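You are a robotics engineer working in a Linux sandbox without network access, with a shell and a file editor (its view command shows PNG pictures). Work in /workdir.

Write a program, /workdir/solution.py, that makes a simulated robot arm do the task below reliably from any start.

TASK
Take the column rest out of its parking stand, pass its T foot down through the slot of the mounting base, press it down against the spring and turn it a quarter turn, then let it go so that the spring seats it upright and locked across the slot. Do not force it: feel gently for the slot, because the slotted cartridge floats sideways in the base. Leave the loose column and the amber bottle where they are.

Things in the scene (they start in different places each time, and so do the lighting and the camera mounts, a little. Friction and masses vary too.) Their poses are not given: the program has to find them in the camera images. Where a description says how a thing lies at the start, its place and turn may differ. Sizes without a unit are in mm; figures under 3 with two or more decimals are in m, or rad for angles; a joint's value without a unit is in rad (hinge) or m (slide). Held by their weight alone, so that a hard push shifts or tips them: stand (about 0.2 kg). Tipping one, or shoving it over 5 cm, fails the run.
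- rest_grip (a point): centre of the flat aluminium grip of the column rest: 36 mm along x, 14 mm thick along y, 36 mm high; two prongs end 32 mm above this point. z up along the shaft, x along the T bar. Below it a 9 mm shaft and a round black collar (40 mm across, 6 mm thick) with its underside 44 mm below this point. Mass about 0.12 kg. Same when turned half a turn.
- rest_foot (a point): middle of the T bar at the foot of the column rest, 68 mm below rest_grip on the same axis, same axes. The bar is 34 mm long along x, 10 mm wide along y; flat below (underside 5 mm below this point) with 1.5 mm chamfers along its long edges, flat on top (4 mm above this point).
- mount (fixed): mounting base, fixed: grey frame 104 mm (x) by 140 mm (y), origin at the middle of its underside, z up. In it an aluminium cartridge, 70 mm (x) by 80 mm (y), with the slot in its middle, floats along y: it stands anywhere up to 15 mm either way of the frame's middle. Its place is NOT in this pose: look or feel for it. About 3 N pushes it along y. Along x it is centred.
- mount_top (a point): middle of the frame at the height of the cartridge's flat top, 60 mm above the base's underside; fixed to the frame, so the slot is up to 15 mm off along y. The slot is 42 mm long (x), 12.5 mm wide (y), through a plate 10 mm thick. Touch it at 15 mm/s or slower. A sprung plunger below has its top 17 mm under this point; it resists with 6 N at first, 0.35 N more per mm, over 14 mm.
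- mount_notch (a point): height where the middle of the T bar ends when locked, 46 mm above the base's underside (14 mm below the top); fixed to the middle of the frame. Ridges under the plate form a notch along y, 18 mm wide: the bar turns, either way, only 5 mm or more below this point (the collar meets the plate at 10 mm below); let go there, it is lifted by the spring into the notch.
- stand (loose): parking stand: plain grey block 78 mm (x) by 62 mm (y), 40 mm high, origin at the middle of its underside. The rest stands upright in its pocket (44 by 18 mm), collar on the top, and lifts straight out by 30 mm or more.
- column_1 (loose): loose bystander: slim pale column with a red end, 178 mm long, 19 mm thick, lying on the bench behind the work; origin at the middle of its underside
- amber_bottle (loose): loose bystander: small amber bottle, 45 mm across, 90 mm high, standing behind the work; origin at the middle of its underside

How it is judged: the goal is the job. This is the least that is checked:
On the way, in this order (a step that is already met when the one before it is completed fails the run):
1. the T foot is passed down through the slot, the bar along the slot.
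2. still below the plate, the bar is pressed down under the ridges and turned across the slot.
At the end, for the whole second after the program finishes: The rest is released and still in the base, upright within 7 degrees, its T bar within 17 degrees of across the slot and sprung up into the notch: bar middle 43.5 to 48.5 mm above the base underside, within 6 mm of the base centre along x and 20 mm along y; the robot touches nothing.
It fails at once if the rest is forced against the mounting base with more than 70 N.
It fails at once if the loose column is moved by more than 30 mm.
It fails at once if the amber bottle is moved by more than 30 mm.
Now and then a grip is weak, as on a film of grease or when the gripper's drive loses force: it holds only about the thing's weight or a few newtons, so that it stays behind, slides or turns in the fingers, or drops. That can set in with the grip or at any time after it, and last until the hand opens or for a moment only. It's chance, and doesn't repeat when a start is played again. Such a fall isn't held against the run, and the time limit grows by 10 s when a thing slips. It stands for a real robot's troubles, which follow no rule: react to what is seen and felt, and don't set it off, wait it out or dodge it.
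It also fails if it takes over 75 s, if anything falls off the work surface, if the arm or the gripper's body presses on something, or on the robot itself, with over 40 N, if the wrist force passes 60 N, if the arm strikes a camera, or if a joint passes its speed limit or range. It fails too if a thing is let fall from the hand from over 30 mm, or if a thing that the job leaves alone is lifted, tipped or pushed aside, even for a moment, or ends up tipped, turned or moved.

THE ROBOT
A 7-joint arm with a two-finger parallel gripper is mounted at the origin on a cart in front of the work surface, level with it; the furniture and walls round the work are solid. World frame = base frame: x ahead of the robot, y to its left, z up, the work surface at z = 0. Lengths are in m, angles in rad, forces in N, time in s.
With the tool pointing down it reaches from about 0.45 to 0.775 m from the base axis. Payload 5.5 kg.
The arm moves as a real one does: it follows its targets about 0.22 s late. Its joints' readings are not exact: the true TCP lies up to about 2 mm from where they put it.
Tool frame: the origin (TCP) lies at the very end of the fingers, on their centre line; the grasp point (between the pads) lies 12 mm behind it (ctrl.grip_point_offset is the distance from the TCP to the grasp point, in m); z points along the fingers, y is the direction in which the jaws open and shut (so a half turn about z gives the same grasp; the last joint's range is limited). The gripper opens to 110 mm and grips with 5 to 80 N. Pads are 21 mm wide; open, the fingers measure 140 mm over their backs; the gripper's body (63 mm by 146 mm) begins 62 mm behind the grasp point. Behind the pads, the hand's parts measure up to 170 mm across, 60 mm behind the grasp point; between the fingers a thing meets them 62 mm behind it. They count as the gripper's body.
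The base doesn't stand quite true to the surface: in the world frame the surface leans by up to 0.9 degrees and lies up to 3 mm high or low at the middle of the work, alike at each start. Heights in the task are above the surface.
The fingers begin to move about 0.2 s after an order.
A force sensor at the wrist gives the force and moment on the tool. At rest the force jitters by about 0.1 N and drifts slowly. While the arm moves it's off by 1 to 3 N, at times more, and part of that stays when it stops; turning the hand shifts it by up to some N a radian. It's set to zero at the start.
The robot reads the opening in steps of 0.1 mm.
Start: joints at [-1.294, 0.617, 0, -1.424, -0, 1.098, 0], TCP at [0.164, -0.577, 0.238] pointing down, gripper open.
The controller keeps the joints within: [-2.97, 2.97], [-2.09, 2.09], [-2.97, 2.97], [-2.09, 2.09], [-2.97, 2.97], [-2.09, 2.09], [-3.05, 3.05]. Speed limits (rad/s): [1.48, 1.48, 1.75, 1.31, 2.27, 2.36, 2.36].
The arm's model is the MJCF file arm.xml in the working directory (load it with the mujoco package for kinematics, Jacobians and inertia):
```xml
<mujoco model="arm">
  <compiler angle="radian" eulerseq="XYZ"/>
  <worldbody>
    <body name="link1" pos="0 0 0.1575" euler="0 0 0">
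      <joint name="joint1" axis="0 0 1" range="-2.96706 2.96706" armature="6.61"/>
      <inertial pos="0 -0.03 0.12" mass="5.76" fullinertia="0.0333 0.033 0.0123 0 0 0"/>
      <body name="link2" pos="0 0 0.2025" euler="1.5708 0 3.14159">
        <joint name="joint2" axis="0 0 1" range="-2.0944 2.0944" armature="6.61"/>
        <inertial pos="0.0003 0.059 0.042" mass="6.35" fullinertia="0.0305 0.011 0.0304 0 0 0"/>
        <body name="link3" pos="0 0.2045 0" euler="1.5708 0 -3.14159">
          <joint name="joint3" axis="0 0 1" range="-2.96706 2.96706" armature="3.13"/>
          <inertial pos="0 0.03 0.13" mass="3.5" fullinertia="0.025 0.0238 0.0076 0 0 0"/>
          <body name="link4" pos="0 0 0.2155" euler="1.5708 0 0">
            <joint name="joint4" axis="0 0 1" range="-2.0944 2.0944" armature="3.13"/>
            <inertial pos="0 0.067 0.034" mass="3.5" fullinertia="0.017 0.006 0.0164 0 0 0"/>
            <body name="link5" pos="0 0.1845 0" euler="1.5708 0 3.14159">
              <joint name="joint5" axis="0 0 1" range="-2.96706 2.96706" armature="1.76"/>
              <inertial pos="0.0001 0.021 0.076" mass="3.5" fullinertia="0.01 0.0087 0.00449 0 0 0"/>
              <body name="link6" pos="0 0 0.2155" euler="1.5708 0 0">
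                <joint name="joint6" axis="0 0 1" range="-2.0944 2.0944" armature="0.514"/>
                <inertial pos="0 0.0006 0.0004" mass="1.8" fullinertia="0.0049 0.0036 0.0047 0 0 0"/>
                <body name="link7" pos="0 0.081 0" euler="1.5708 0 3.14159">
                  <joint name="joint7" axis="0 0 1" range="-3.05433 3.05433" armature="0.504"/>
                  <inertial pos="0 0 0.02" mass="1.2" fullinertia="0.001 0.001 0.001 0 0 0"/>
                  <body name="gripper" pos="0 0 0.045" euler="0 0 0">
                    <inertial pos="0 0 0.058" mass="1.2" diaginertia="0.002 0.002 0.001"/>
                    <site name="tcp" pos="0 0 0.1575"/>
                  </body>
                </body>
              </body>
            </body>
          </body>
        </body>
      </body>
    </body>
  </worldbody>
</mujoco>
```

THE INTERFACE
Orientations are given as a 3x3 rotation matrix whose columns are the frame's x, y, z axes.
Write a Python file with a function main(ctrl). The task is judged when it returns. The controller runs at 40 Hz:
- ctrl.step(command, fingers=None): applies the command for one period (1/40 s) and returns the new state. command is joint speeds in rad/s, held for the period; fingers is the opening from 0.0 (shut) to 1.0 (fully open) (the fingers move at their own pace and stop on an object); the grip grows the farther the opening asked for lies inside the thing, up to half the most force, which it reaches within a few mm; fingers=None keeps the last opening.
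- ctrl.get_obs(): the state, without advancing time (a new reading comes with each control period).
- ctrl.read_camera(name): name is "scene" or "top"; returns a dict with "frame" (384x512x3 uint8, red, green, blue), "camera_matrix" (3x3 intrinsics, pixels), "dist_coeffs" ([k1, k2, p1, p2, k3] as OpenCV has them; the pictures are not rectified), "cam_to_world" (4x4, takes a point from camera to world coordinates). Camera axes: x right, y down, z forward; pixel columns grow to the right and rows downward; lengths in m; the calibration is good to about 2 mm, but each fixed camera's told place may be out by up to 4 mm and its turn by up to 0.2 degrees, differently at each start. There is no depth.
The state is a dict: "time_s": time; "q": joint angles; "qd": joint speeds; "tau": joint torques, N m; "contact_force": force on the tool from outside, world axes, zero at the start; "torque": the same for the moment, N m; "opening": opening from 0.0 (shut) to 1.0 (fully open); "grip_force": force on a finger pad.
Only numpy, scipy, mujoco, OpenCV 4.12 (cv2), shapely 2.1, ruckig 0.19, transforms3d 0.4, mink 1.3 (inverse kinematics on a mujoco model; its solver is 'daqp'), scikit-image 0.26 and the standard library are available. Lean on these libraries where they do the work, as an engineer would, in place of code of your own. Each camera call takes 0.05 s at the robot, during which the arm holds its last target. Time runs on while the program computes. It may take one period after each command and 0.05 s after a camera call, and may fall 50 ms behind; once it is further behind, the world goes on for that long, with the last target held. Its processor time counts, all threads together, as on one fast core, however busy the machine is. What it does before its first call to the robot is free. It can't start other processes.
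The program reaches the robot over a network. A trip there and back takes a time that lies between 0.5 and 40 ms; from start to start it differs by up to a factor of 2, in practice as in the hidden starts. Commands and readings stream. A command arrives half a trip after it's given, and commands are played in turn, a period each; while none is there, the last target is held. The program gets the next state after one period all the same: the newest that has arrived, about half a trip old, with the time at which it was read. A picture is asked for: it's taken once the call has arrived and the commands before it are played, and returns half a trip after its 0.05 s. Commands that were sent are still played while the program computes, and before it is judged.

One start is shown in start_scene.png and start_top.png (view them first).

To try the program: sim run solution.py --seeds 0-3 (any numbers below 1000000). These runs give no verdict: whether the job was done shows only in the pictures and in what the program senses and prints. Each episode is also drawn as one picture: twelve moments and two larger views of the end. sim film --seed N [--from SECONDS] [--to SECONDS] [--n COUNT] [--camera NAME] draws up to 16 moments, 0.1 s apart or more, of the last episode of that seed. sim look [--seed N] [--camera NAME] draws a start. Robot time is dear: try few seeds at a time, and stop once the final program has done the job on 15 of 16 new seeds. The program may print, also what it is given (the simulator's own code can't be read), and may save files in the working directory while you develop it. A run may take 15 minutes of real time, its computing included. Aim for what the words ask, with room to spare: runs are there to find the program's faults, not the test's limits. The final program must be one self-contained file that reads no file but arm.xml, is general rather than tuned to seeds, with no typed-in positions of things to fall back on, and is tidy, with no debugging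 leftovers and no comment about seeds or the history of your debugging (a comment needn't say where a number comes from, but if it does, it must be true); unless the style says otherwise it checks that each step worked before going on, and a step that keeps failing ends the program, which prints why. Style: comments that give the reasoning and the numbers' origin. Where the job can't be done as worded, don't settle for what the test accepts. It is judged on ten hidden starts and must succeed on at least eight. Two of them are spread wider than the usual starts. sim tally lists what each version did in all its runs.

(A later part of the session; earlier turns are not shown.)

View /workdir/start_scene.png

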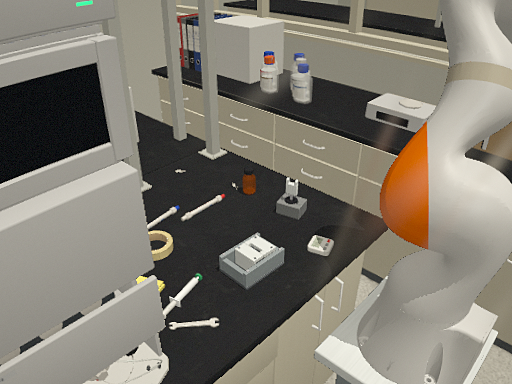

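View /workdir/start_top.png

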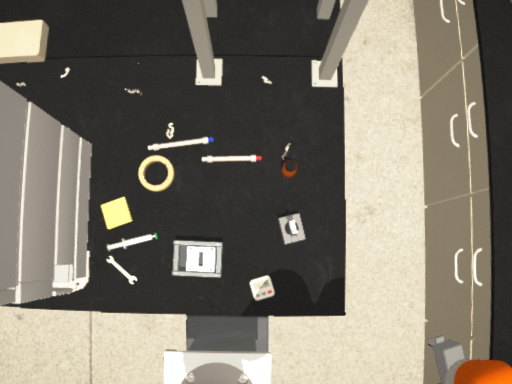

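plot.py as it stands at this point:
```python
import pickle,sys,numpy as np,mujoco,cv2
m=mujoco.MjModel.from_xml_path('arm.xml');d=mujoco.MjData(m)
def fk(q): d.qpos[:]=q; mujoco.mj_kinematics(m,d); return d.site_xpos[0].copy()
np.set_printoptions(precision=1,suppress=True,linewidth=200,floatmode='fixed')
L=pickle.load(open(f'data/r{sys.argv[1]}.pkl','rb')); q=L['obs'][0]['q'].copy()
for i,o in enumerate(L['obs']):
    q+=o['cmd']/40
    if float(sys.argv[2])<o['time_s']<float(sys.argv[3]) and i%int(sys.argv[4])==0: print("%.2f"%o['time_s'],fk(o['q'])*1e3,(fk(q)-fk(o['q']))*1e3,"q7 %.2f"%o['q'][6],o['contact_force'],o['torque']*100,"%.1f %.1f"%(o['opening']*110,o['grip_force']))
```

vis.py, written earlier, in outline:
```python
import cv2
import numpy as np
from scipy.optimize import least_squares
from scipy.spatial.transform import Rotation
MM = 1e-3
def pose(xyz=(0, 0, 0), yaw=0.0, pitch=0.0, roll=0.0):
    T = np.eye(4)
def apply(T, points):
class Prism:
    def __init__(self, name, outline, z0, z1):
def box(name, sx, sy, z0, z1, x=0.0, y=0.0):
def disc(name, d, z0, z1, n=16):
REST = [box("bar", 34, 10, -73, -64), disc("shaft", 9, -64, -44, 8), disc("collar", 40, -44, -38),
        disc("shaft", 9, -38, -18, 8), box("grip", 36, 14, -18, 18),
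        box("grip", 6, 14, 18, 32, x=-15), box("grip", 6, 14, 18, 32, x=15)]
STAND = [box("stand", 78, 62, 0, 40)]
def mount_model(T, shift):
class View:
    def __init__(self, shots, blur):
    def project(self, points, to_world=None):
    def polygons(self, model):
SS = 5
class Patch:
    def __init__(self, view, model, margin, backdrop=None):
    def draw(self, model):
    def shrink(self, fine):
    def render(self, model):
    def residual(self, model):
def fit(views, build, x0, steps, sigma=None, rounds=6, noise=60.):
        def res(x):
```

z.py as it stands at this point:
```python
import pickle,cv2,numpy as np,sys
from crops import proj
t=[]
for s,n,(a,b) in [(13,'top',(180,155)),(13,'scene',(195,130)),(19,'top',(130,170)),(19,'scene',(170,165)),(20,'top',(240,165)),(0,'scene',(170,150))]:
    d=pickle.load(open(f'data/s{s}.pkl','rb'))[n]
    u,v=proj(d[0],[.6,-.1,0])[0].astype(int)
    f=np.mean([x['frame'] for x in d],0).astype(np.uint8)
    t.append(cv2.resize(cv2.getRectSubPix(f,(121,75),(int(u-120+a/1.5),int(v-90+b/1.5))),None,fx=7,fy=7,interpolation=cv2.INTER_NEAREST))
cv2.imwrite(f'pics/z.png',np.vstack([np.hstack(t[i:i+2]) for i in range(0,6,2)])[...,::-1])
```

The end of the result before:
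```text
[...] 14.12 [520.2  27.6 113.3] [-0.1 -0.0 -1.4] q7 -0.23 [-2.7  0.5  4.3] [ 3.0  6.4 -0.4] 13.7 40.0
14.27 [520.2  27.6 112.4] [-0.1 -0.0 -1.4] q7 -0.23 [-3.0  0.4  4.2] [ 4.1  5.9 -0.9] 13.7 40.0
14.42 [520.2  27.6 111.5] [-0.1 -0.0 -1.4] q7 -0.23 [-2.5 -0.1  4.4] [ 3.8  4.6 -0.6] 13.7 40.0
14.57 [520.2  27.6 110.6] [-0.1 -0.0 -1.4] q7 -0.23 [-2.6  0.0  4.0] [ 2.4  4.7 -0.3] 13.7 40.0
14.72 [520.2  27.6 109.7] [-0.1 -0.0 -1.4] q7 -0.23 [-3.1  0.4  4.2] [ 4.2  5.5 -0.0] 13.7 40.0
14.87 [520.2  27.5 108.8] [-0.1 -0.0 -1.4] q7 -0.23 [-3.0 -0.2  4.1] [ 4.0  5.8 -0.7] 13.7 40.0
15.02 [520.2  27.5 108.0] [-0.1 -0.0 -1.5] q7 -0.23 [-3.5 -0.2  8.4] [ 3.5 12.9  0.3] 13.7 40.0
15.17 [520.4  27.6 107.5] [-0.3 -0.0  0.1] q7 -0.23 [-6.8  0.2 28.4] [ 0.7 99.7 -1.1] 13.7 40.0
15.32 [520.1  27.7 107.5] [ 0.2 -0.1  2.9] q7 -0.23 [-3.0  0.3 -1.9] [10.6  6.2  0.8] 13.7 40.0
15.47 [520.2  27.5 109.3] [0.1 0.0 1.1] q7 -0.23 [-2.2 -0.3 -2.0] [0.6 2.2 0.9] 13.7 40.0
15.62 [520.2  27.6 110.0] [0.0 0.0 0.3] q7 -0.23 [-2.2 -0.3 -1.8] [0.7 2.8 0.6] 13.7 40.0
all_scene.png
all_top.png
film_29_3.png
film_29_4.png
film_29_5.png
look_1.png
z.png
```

```bash
cd /workdir; python plot.py 4 12.5 30 5; python plot.py 5 17.5 24.5 5
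cat > z.py <<'E'
from vis import *
import pickle,mujoco
m=mujoco.MjModel.from_xml_path('arm.xml');d=mujoco.MjData(m)
def fk(q): d.qpos[:]=q; mujoco.mj_kinematics(m,d); return d.site_xpos[0].copy()
rows=[]
for s in (3,4,5):
    L=pickle.load(open(f'data/r{s}.pkl','rb')); C=[c for c in L['cam'] if c[0]=='scene']; row=[]
    for n,c,o in [C[i] for i in (1,4,5,-1)]:
        v=View([c],.4); u=v.project(fk(o['q']))[0].astype(int)
        row.append(cv2.resize(cv2.getRectSubPix(c['frame'],(75,91),(int(u[0]),int(u[1]))),None,fx=6,fy=6,interpolation=0))
    rows.append(np.hstack(row))
cv2.imwrite('pics/z.png',np.vstack(rows)[...,::-1])
E
python z.py
```

View /workdir/pics/z.png

View /workdir/pics/film_29_5.png

```text
12.54 [502.3 -46.8 122.3] [ 0.0 -0.0 -1.3] q7 0.13 [ 4.2 -1.6 -1.5] [ -3.8 -13.6  -3.4] 13.7 39.8
12.67 [502.3 -46.8 121.6] [ 0.0 -0.0 -1.3] q7 0.13 [ 4.1 -1.1 -1.3] [ -2.5 -13.3  -3.0] 13.7 39.8
12.79 [502.3 -46.8 120.8] [ 0.0 -0.0 -1.3] q7 0.13 [ 4.3 -1.5 -1.1] [ -4.7 -12.1  -3.0] 13.7 39.8
12.92 [502.3 -46.8 120.1] [ 0.0 -0.0 -1.3] q7 0.13 [ 3.7 -1.7 -1.3] [ -4.0 -12.7  -2.8] 13.7 39.8
13.04 [502.3 -46.8 119.3] [ 0.0 -0.0 -1.3] q7 0.13 [ 4.1 -1.6 -1.2] [ -4.5 -11.3  -2.6] 13.7 39.8
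13.17 [502.3 -46.8 118.6] [ 0.0 -0.0 -1.3] q7 0.13 [ 3.8 -1.4 -1.2] [ -3.8 -11.6  -3.7] 13.7 39.8
13.29 [502.3 -46.8 117.8] [ 0.0 -0.0 -1.3] q7 0.13 [ 4.0 -1.0 -1.4] [ -3.0 -12.8  -2.5] 13.7 39.8
13.42 [502.3 -46.8 117.1] [ 0.0 -0.0 -1.3] q7 0.13 [ 3.9 -1.0 -1.3] [ -3.1 -11.5  -2.4] 13.7 39.8
13.54 [502.3 -46.8 116.3] [ 0.0 -0.0 -1.3] q7 0.13 [ 4.1 -1.3 -1.5] [ -2.7 -12.0  -4.4] 13.7 39.8
13.67 [502.3 -46.8 115.6] [ 0.0 -0.0 -1.3] q7 0.13 [ 3.9 -1.2 -1.1] [ -3.7 -13.6  -3.2] 13.7 39.8
13.79 [502.3 -46.8 114.8] [ 0.0 -0.0 -1.3] q7 0.13 [ 4.0 -1.6 -1.6] [ -3.8 -12.7  -3.3] 13.7 39.8
13.92 [502.3 -46.8 114.1] [ 0.0 -0.0 -1.3] q7 0.13 [ 4.1 -1.4 -1.3] [ -3.6 -11.8  -2.8] 13.7 39.8
14.04 [502.3 -46.8 113.3] [ 0.0 -0.0 -1.3] q7 0.13 [ 4.3 -0.9 -1.0] [ -4.0 -13.5  -3.5] 13.7 39.8
14.17 [502.3 -46.8 112.6] [ 0.0 -0.0 -1.3] q7 0.13 [ 4.4 -1.5 -1.2] [ -5.0 -12.1  -4.8] 13.7 39.8
14.29 [502.3 -46.8 111.8] [ 0.0 -0.0 -1.3] q7 0.13 [ 4.0 -1.6 -1.8] [ -4.8 -12.7  -2.7] 13.7 39.8
14.42 [502.3 -46.8 111.1] [ 0.0 -0.0 -1.3] q7 0.13 [ 4.3 -1.3 -1.5] [ -3.0 -12.7  -2.8] 13.7 39.8
14.54 [502.3 -46.8 110.3] [ 0.0 -0.0 -1.3] q7 0.13 [ 3.8 -1.3 -1.3] [ -4.2 -11.0  -3.9] 13.7 39.8
14.67 [502.3 -46.8 109.6] [ 0.0 -0.0 -1.3] q7 0.13 [ 4.3 -1.1 -1.4] [ -4.3 -12.8  -3.7] 13.7 39.8
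14.79 [502.3 -46.8 108.8] [ 0.0 -0.0 -1.3] q7 0.13 [ 4.0 -1.6 -1.5] [ -5.4 -12.5  -4.0] 13.7 39.8
14.92 [502.3 -46.8 108.1] [ 0.0 -0.0 -1.3] q7 0.13 [ 4.3 -1.7 -1.4] [ -4.9 -12.0  -3.5] 13.7 39.8
15.04 [502.3 -46.8 107.3] [ 0.0 -0.0 -1.3] q7 0.13 [ 4.1 -2.0 -1.3] [ -5.7 -13.0  -3.6] 13.7 39.8
15.17 [502.3 -46.8 106.6] [ 0.0 -0.0 -1.3] q7 0.13 [ 4.1 -2.0 -1.5] [ -5.9 -12.6  -3.2] 13.7 39.8
15.29 [502.3 -46.8 105.8] [ 0.0 -0.0 -1.3] q7 0.13 [ 4.0 -1.7 -1.6] [ -4.6 -12.6  -2.4] 13.7 39.8
15.42 [502.3 -46.8 105.1] [ 0.0 -0.0 -1.3] q7 0.13 [ 4.0 -1.8 -1.0] [ -4.4 -12.5  -3.1] 13.7 39.8
15.54 [502.3 -46.8 104.3] [ 0.0 -0.0 -1.3] q7 0.13 [ 4.0 -2.0 -1.2] [ -4.9 -13.0  -3.0] 13.7 39.8
15.67 [502.3 -46.8 103.6] [ 0.0 -0.0 -1.3] q7 0.13 [ 4.3 -1.7 -1.4] [ -4.1 -12.3  -3.3] 13.7 39.8
15.79 [502.3 -46.8 102.8] [ 0.0 -0.0 -1.3] q7 0.13 [ 3.7 -1.6 -0.9] [ -4.1 -13.4  -2.5] 13.7 39.8
15.92 [502.3 -46.8 102.1] [ 0.0 -0.0 -1.3] q7 0.13 [ 4.1 -1.7 -1.4] [ -4.2 -12.6  -2.8] 13.7 39.8
16.04 [502.3 -46.8 101.3] [ 0.0 -0.0 -1.3] q7 0.13 [ 3.7 -1.7 -1.5] [ -3.6 -12.7  -3.1] 13.7 39.8
16.17 [502.3 -46.8 100.6] [ 0.0 -0.0 -1.3] q7 0.13 [ 3.1 -1.6  3.2] [-2.7 -1.5 -4.3] 13.7 39.8
16.29 [502.4 -46.8 100.0] [-0.0  0.0 -1.4] q7 0.13 [ 2.2 -2.0  4.9] [-2.0 18.0 -4.3] 13.7 39.8
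16.42 [502.4 -46.8  99.2] [-0.0 -0.0 -1.4] q7 0.13 [ 2.4 -1.7  5.5] [-2.8 18.0 -3.1] 13.7 39.8
16.54 [502.4 -46.8  98.5] [-0.0  0.0 -1.4] q7 0.13 [ 2.8 -1.8  5.7] [-0.7 19.0 -3.4] 13.7 39.8
16.67 [502.4 -46.8  97.7] [-0.0  0.0 -1.4] q7 0.13 [ 3.0 -1.6  6.2] [-0.8 18.5 -3.3] 13.7 39.8
16.79 [502.4 -46.8  97.0] [-0.0 -0.0 -1.4] q7 0.13 [ 2.6 -1.4  6.2] [-1.1 19.6 -5.4] 13.7 39.8
16.92 [502.4 -46.8  96.2] [-0.1  0.0 -1.4] q7 0.13 [ 2.9 -1.7  6.4] [-1.7 20.1 -2.9] 13.7 39.8
17.04 [502.4 -46.8  95.5] [-0.1  0.0 -1.5] q7 0.13 [ 2.6 -1.3  6.8] [-2.0 21.1 -2.6] 13.7 39.8
17.17 [502.4 -46.8  94.8] [-0.1  0.0 -1.5] q7 0.13 [ 2.4 -1.4  7.2] [-0.4 23.0 -4.2] 13.7 39.8
17.29 [502.4 -46.8  94.0] [-0.1  0.0 -1.5] q7 0.13 [ 2.5 -1.6  7.5] [ 0.2 22.7 -3.3] 13.7 39.8
17.42 [502.4 -46.8  93.3] [-0.1  0.0 -1.5] q7 0.13 [ 2.9 -1.7  7.6] [-1.3 23.4 -4.7] 13.7 39.8
17.54 [502.4 -46.8  92.5] [-0.1  0.0 -1.5] q7 0.13 [ 2.7 -1.3  7.9] [-0.6 22.5 -3.8] 13.7 39.8
17.67 [502.4 -46.8  91.8] [-0.1  0.0 -1.5] q7 0.13 [ 3.2 -1.1  7.9] [ 0.8 22.7 -2.8] 13.7 39.8
17.79 [502.4 -46.8  91.0] [-0.1  0.0 -1.5] q7 0.13 [ 3.0 -1.2  8.2] [-1.3 24.2 -3.3] 13.7 39.8
17.92 [502.5 -46.8  90.3] [-0.1  0.0 -1.5] q7 0.13 [ 2.9 -1.3  8.7] [-0.2 26.3 -4.0] 13.7 39.8
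18.04 [502.5 -46.8  89.5] [-0.1  0.0 -1.5] q7 0.13 [ 2.8 -1.7  9.0] [-0.4 25.7 -3.9] 13.7 39.8
18.17 [502.5 -46.8  88.8] [-0.1  0.0 -1.5] q7 0.13 [ 3.0 -1.6  9.1] [-0.7 27.1 -3.0] 13.7 39.8
18.29 [502.6 -46.9  88.4] [-0.3  0.1 -1.1] q7 0.13 [-1.2 -3.6 31.5] [-16.2 104.0  -2.1] 13.7 40.0
18.42 [502.8 -46.9  88.3] [-0.3  0.1  2.1] q7 0.13 [-1.6 -3.2 34.9] [  2.0 121.3  -1.9] 13.7 40.0
18.54 [502.6 -46.8  89.1] [-0.1 -0.0  1.9] q7 0.13 [ 3.8 -1.5  7.8] [-2.7 -2.3 -3.9] 13.7 40.0
18.67 [502.6 -46.8  90.4] [-0.2  0.0  0.7] q7 0.13 [ 3.3 -1.3  7.8] [ 0.3  5.2 -3.6] 13.7 40.0
18.79 [502.6 -46.8  90.9] [-0.2 -0.0  0.1] q7 0.13 [ 3.1 -1.4  7.7] [ 0.2  5.0 -3.3] 13.7 40.0
19.03 [502.6 -46.8  91.2] [-0.2  0.0 -0.2] q7 0.13 [ 3.3 -1.7  8.1] [ 0.3  4.9 -4.5] 13.7 40.0
19.16 [502.6 -46.8  91.2] [-0.2  0.0 -0.2] q7 0.13 [ 3.2 -1.5  8.1] [ 1.3  7.0 -3.1] 13.7 40.0
19.28 [502.6 -46.8  91.2] [-0.2  0.0 -0.2] q7 0.13 [ 3.2 -1.7  7.6] [ 0.5  5.1 -2.2] 13.7 40.0
19.41 [502.6 -46.8  91.2] [-0.2 -0.0 -0.2] q7 0.14 [ 3.4 -1.6  7.8] [ 1.6  1.4 -2.2] 13.7 40.0
19.53 [502.7 -46.8  91.2] [-0.2 -0.0 -0.2] q7 0.16 [ 3.5 -1.4  8.0] [ 2.9 -3.0 -1.6] 13.7 40.0
19.66 [502.7 -46.8  91.2] [-0.2  0.0 -0.2] q7 0.19 [ 3.4 -1.5  7.8] [ 1.1 -4.1 -1.9] 13.7 40.0
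19.78 [502.7 -46.8  91.2] [-0.2 -0.0 -0.2] q7 0.25 [ 2.8 -1.0  7.5] [-0.1 -2.7 -1.5] 13.7 40.0
19.91 [502.7 -46.8  91.2] [-0.2  0.0 -0.2] q7 0.33 [ 3.1 -1.7  8.0] [-0.3 -1.0 -1.3] 13.7 40.0
20.03 [502.7 -46.8  91.2] [-0.2  0.0 -0.2] q7 0.43 [ 3.3 -1.6  7.9] [-0.4  1.2 -0.9] 13.7 40.0
20.16 [502.7 -46.8  91.2] [-0.2  0.0 -0.2] q7 0.54 [ 2.6 -1.4  8.7] [-0.6  2.5  0.3] 13.7 40.0
20.28 [502.7 -46.8  91.2] [-0.2  0.0 -0.2] q7 0.68 [ 1.6 -1.9  8.5] [-1.3  6.7 -0.4] 13.7 40.0
20.41 [502.7 -46.8  91.2] [-0.2 -0.0 -0.2] q7 0.82 [2.3 0.2 8.0] [32.4 -3.1  0.5] 13.7 40.0
20.53 [502.7 -46.7  91.2] [-0.3 -0.1 -0.2] q7 0.96 [1.5 1.4 7.9] [ 72.1 -17.6   2.3] 13.7 40.0
20.66 [502.8 -46.6  91.3] [-0.3 -0.2 -0.2] q7 1.11 [0.8 3.2 8.2] [ 78.3 -16.6   2.3] 13.7 40.0
20.78 [502.8 -46.6  91.2] [-0.3 -0.2 -0.2] q7 1.24 [0.4 3.0 7.6] [ 78.6 -13.4   1.2] 13.7 40.0
20.91 [502.7 -46.6  91.2] [-0.3 -0.2 -0.2] q7 1.37 [0.1 3.1 7.8] [83.3 -9.5  1.9] 13.7 40.0
21.03 [502.7 -46.6  91.2] [-0.3 -0.2 -0.2] q7 1.47 [-0.8  4.3  8.0] [84.0 -8.8  2.8] 13.7 40.0
21.16 [502.7 -46.6  91.2] [-0.3 -0.2 -0.2] q7 1.56 [-0.4  4.3  8.2] [84.7 -6.7  1.6] 13.7 40.0
21.28 [502.7 -46.6  91.2] [-0.3 -0.2 -0.2] q7 1.62 [-0.1  5.0  7.7] [87.7 -7.5  2.1] 13.7 40.0
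21.41 [502.7 -46.6  91.2] [-0.2 -0.2 -0.2] q7 1.66 [-0.1  5.0  7.7] [88.5 -7.4  2.8] 13.7 40.0
21.53 [502.7 -46.6  91.2] [-0.3 -0.2 -0.2] q7 1.68 [-0.4  5.0  7.6] [89.9 -5.0  1.8] 13.7 40.0
21.66 [502.7 -46.6  91.2] [-0.2 -0.2 -0.2] q7 1.69 [-0.2  5.5  7.9] [90.4 -7.5  1.6] 13.7 40.0
21.78 [502.7 -46.6  91.2] [-0.2 -0.2 -0.2] q7 1.70 [-0.3  5.1  8.1] [81.6 -6.8  2.6] 13.7 40.0
21.91 [502.7 -46.6  91.2] [-0.2 -0.2 -0.2] q7 1.70 [-0.5  4.4  8.2] [72.8 -4.3  2.3] 13.7 40.0
22.15 [502.7 -46.6  91.2] [-0.2 -0.2 -0.1] q7 1.70 [-0.2  4.6  8.2] [73.1 -5.0  1.6] 13.7 40.0
22.27 [502.7 -46.6  91.3] [-0.2 -0.2  0.3] q7 1.70 [-0.4  4.7  7.4] [72.9 -5.6  2.1] 13.7 40.0
22.40 [502.7 -46.6  91.5] [-0.2 -0.2  1.0] q7 1.70 [-0.2  4.8  7.5] [73.3 -6.1  1.4] 13.7 40.0
22.52 [502.7 -46.6  92.1] [-0.2 -0.2  1.8] q7 1.70 [-0.2  4.7  6.6] [73.0 -7.1  1.3] 13.7 40.0
22.65 [502.7 -46.6  93.2] [-0.2 -0.2  2.1] q7 1.70 [-0.2  4.7  5.8] [ 74.3 -10.2   0.3] 13.7 40.0
22.77 [502.4 -46.7  94.0] [ 0.0 -0.1  2.4] q7 1.70 [  3.8   2.8 -26.7] [  41.5 -129.6    3.9] 13.7 40.0
22.90 [502.0 -46.8  94.6] [ 0.4 -0.0  2.4] q7 1.70 [  7.4   0.5 -53.7] [  -4.6 -223.5   10.3] 13.9 40.1
17.52 [458.3   8.6  93.3] [-0.1  0.0 -1.5] q7 0.04 [-3.3 -3.4  8.2] [-22.7  40.1 -14.4] 13.7 40.0
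17.64 [458.3   8.6  92.5] [-0.1  0.0 -1.5] q7 0.04 [-3.8 -3.3  8.5] [-22.6  41.6 -14.6] 13.7 40.0
17.77 [458.3   8.6  91.8] [-0.1  0.0 -1.5] q7 0.04 [-3.5 -3.2  8.2] [-22.4  41.6 -13.6] 13.7 40.0
17.89 [458.3   8.6  91.0] [-0.1  0.0 -1.5] q7 0.04 [-3.5 -3.8  8.3] [-23.1  41.8 -15.0] 13.7 40.0
18.02 [458.3   8.6  90.3] [-0.1  0.0 -1.5] q7 0.04 [-3.1 -3.5  9.3] [-23.1  41.1 -13.5] 13.7 40.0
18.14 [458.3   8.5  89.7] [-0.1  0.0 -1.3] q7 0.04 [-8.7 -5.1 32.8] [-32.9 138.4 -12.1] 13.7 40.0
18.27 [458.5   8.5  89.6] [-0.2  0.1  1.5] q7 0.04 [-11.9  -5.1  49.0] [-24.5 200.9 -16.2] 13.7 40.0
18.39 [458.5   8.6  90.1] [-0.1 -0.0  2.2] q7 0.04 [-3.0 -2.8  8.1] [ -6.2  28.2 -15.1] 13.7 40.0
18.52 [458.5   8.6  91.5] [-0.1 -0.0  0.9] q7 0.04 [-2.7 -3.2  8.0] [ -8.5  27.0 -13.7] 13.7 40.0
18.64 [458.5   8.6  92.1] [-0.1 -0.0  0.2] q7 0.04 [-2.9 -2.8  8.2] [ -7.5  29.5 -15.0] 13.7 40.0
18.77 [458.5   8.6  92.4] [-0.1 -0.0 -0.0] q7 0.04 [-3.2 -2.8  8.5] [ -7.8  27.4 -15.1] 13.7 40.0
19.02 [458.5   8.6  92.5] [-0.1 -0.0 -0.1] q7 0.04 [-2.8 -2.8  8.2] [ -8.3  28.2 -14.0] 13.7 40.0
19.14 [458.5   8.6  92.5] [-0.1 -0.0 -0.1] q7 0.04 [-2.9 -2.9  8.2] [ -8.2  28.7 -14.6] 13.7 40.0
19.27 [458.5   8.6  92.5] [-0.2 -0.0 -0.2] q7 0.04 [-2.6 -2.9  8.3] [ -8.0  23.8 -12.6] 13.7 40.0
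19.39 [458.5   8.6  92.5] [-0.2 -0.0 -0.2] q7 0.06 [-2.2 -2.9  8.2] [ -8.7  11.6 -11.5] 13.7 40.0
19.52 [458.5   8.6  92.5] [-0.2 -0.0 -0.2] q7 0.09 [-1.7 -2.8  7.7] [-11.7   7.0 -11.2] 13.7 40.0
19.64 [458.6   8.6  92.5] [-0.2 -0.0 -0.2] q7 0.14 [-1.7 -1.9  8.0] [-8.8  3.1 -8.0] 13.7 40.0
19.77 [458.6   8.6  92.5] [-0.2 -0.0 -0.2] q7 0.22 [-1.6 -1.5  7.8] [-7.9  4.3 -8.9] 13.7 40.0
19.89 [458.6   8.6  92.5] [-0.2 -0.0 -0.2] q7 0.31 [-1.8 -1.1  7.6] [ 13.4   4.1 -11.5] 13.7 40.0
20.02 [458.6   8.7  92.5] [-0.3 -0.2 -0.2] q7 0.43 [-0.7  0.2  8.5] [ 57.1 -11.7  -5.3] 13.7 40.0
20.14 [458.6   8.8  92.5] [-0.3 -0.2 -0.2] q7 0.56 [-0.7  2.7  7.6] [103.0 -20.7  -2.5] 13.7 40.0
20.27 [458.8   9.0  92.6] [-0.4 -0.5 -0.2] q7 0.70 [0.9 7.1 8.3] [198.8 -49.0   2.3] 13.7 40.0
20.39 [458.9   9.3  92.6] [-0.6 -0.7 -0.3] q7 0.84 [ 2.8 11.6  8.4] [292.8 -74.9   3.9] 13.7 40.1
20.52 [459.0   9.5  92.6] [-0.7 -0.9 -0.3] q7 0.99 [ 3.8 16.0  8.1] [ 369.6 -100.2    7.9] 13.7 40.1
20.64 [459.1   9.6  92.7] [-0.8 -1.0 -0.3] q7 1.12 [ 4.1 16.6  7.5] [ 413.3 -117.2    9.0] 13.7 40.1
20.77 [459.2   9.7  92.7] [-0.8 -1.1 -0.3] q7 1.25 [ 5.3 18.2  7.2] [ 440.4 -132.2    7.8] 13.7 40.1
20.89 [459.2   9.7  92.7] [-0.9 -1.1 -0.3] q7 1.36 [ 5.8 17.9  9.0] [ 427.0 -139.1    8.0] 13.7 40.1
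21.02 [459.2   9.7  92.7] [-0.9 -1.1 -0.4] q7 1.45 [ 6.2 18.2  9.3] [ 432.0 -145.1    9.7] 13.7 40.0
21.14 [459.2   9.7  92.7] [-0.9 -1.1 -0.4] q7 1.51 [ 7.4 17.7  8.7] [ 409.0 -152.6   10.0] 13.7 40.0
21.27 [459.2   9.6  92.7] [-0.9 -1.1 -0.4] q7 1.56 [ 7.5 18.2  9.2] [ 415.6 -153.5   10.0] 13.7 40.0
21.39 [459.2   9.6  92.7] [-0.9 -1.1 -0.4] q7 1.59 [ 7.3 18.2  9.0] [ 417.4 -144.2    9.0] 13.7 40.0
21.52 [459.2   9.6  92.7] [-0.9 -1.1 -0.4] q7 1.60 [ 7.2 17.8  8.6] [ 418.1 -147.0    9.6] 13.7 40.0
21.64 [459.2   9.6  92.7] [-0.9 -1.1 -0.4] q7 1.60 [ 7.0 17.8  8.7] [ 415.3 -150.4   10.8] 13.7 40.0
21.77 [459.2   9.6  92.7] [-0.9 -1.0 -0.4] q7 1.60 [ 6.6 17.3  8.9] [ 403.1 -141.1   10.1] 13.7 40.0
22.01 [459.2   9.6  92.7] [-0.9 -1.0 -0.3] q7 1.61 [ 6.8 17.2  8.7] [ 400.5 -143.1    8.6] 13.7 40.0
22.13 [459.2   9.6  92.7] [-0.9 -1.0  0.0] q7 1.61 [ 6.8 17.1  7.7] [ 398.9 -144.5   10.0] 13.7 40.0
22.26 [459.1   9.6  92.8] [-0.7 -1.0  0.8] q7 1.61 [ 5.8 17.4  6.0] [ 402.2 -117.2    6.9] 13.7 40.0
22.38 [458.8   9.6  93.3] [-0.5 -1.0  1.6] q7 1.61 [ 4.1 16.7  4.3] [387.6 -76.3   6.2] 13.7 40.0
22.51 [458.7   9.6  94.2] [-0.3 -1.0  2.1] q7 1.61 [ 2.7 16.2  3.5] [392.7 -51.1   3.5] 13.7 40.0
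22.63 [458.6   9.6  95.5] [-0.3 -1.0  2.0] q7 1.61 [ 2.6 16.3  3.4] [390.1 -45.2   4.2] 13.7 40.0
22.76 [458.6   9.5  96.7] [-0.3 -1.0  1.5] q7 1.61 [ 2.9 16.2  3.1] [390.1 -45.0   3.3] 13.7 40.0
22.88 [458.6   9.5  97.6] [-0.3 -1.0  0.7] q7 1.61 [ 2.4 16.3  2.5] [387.1 -43.9   4.7] 13.7 40.0
23.01 [458.6   9.5  98.1] [-0.3 -1.0  0.2] q7 1.61 [ 2.7 16.2  2.4] [387.4 -43.8   5.0] 13.7 40.0
23.13 [458.6   9.5  98.3] [-0.2 -0.9 -0.0] q7 1.61 [ 2.4 15.8  3.1] [377.8 -41.7   3.9] 13.7 40.0
23.26 [458.6   9.5  98.4] [-0.2 -0.9 -0.1] q7 1.61 [ 2.4 15.7  2.2] [377.8 -42.7   4.5] 13.7 40.0
23.50 [458.6   9.5  98.4] [-0.2 -0.9 -0.1] q7 1.61 [ 2.7 15.5  2.9] [377.9 -41.6   3.8] 13.7 40.0
23.62 [458.6   9.5  98.4] [-0.2 -0.9 -0.1] q7 1.61 [ 2.7 15.6  2.6] [379.5 -41.4   2.9] 13.7 40.0
23.75 [458.3   8.6  98.3] [-0.0 -0.0 -0.0] q7 1.61 [ 0.9 -0.6 -0.2] [-3.6 -5.1  4.1] 38.4 0.0
23.88 [458.3   8.6  98.3] [0.0 0.0 0.0] q7 1.61 [ 1.0 -0.3  0.1] [-2.4 -6.7  2.2] 43.6 0.0
24.00 [458.3   8.6  98.3] [0.0 0.0 0.0] q7 1.61 [ 1.1 -0.5 -0.3] [-1.8 -6.5  2.7] 44.0 0.0
24.12 [458.3   8.6  98.3] [ 0.0 -0.0  0.0] q7 1.61 [ 1.0 -0.4 -0.1] [-2.0 -6.1  3.7] 44.0 0.0
24.25 [458.3   8.6  98.3] [0.0 0.0 0.0] q7 1.61 [ 1.1 -0.2 -0.0] [-1.1 -6.9  4.9] 44.0 0.0
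24.38 [458.3   8.6  98.3] [0.0 0.0 0.0] q7 1.61 [ 0.8 -0.3 -0.2] [-1.2 -7.8  4.1] 44.0 0.0
```

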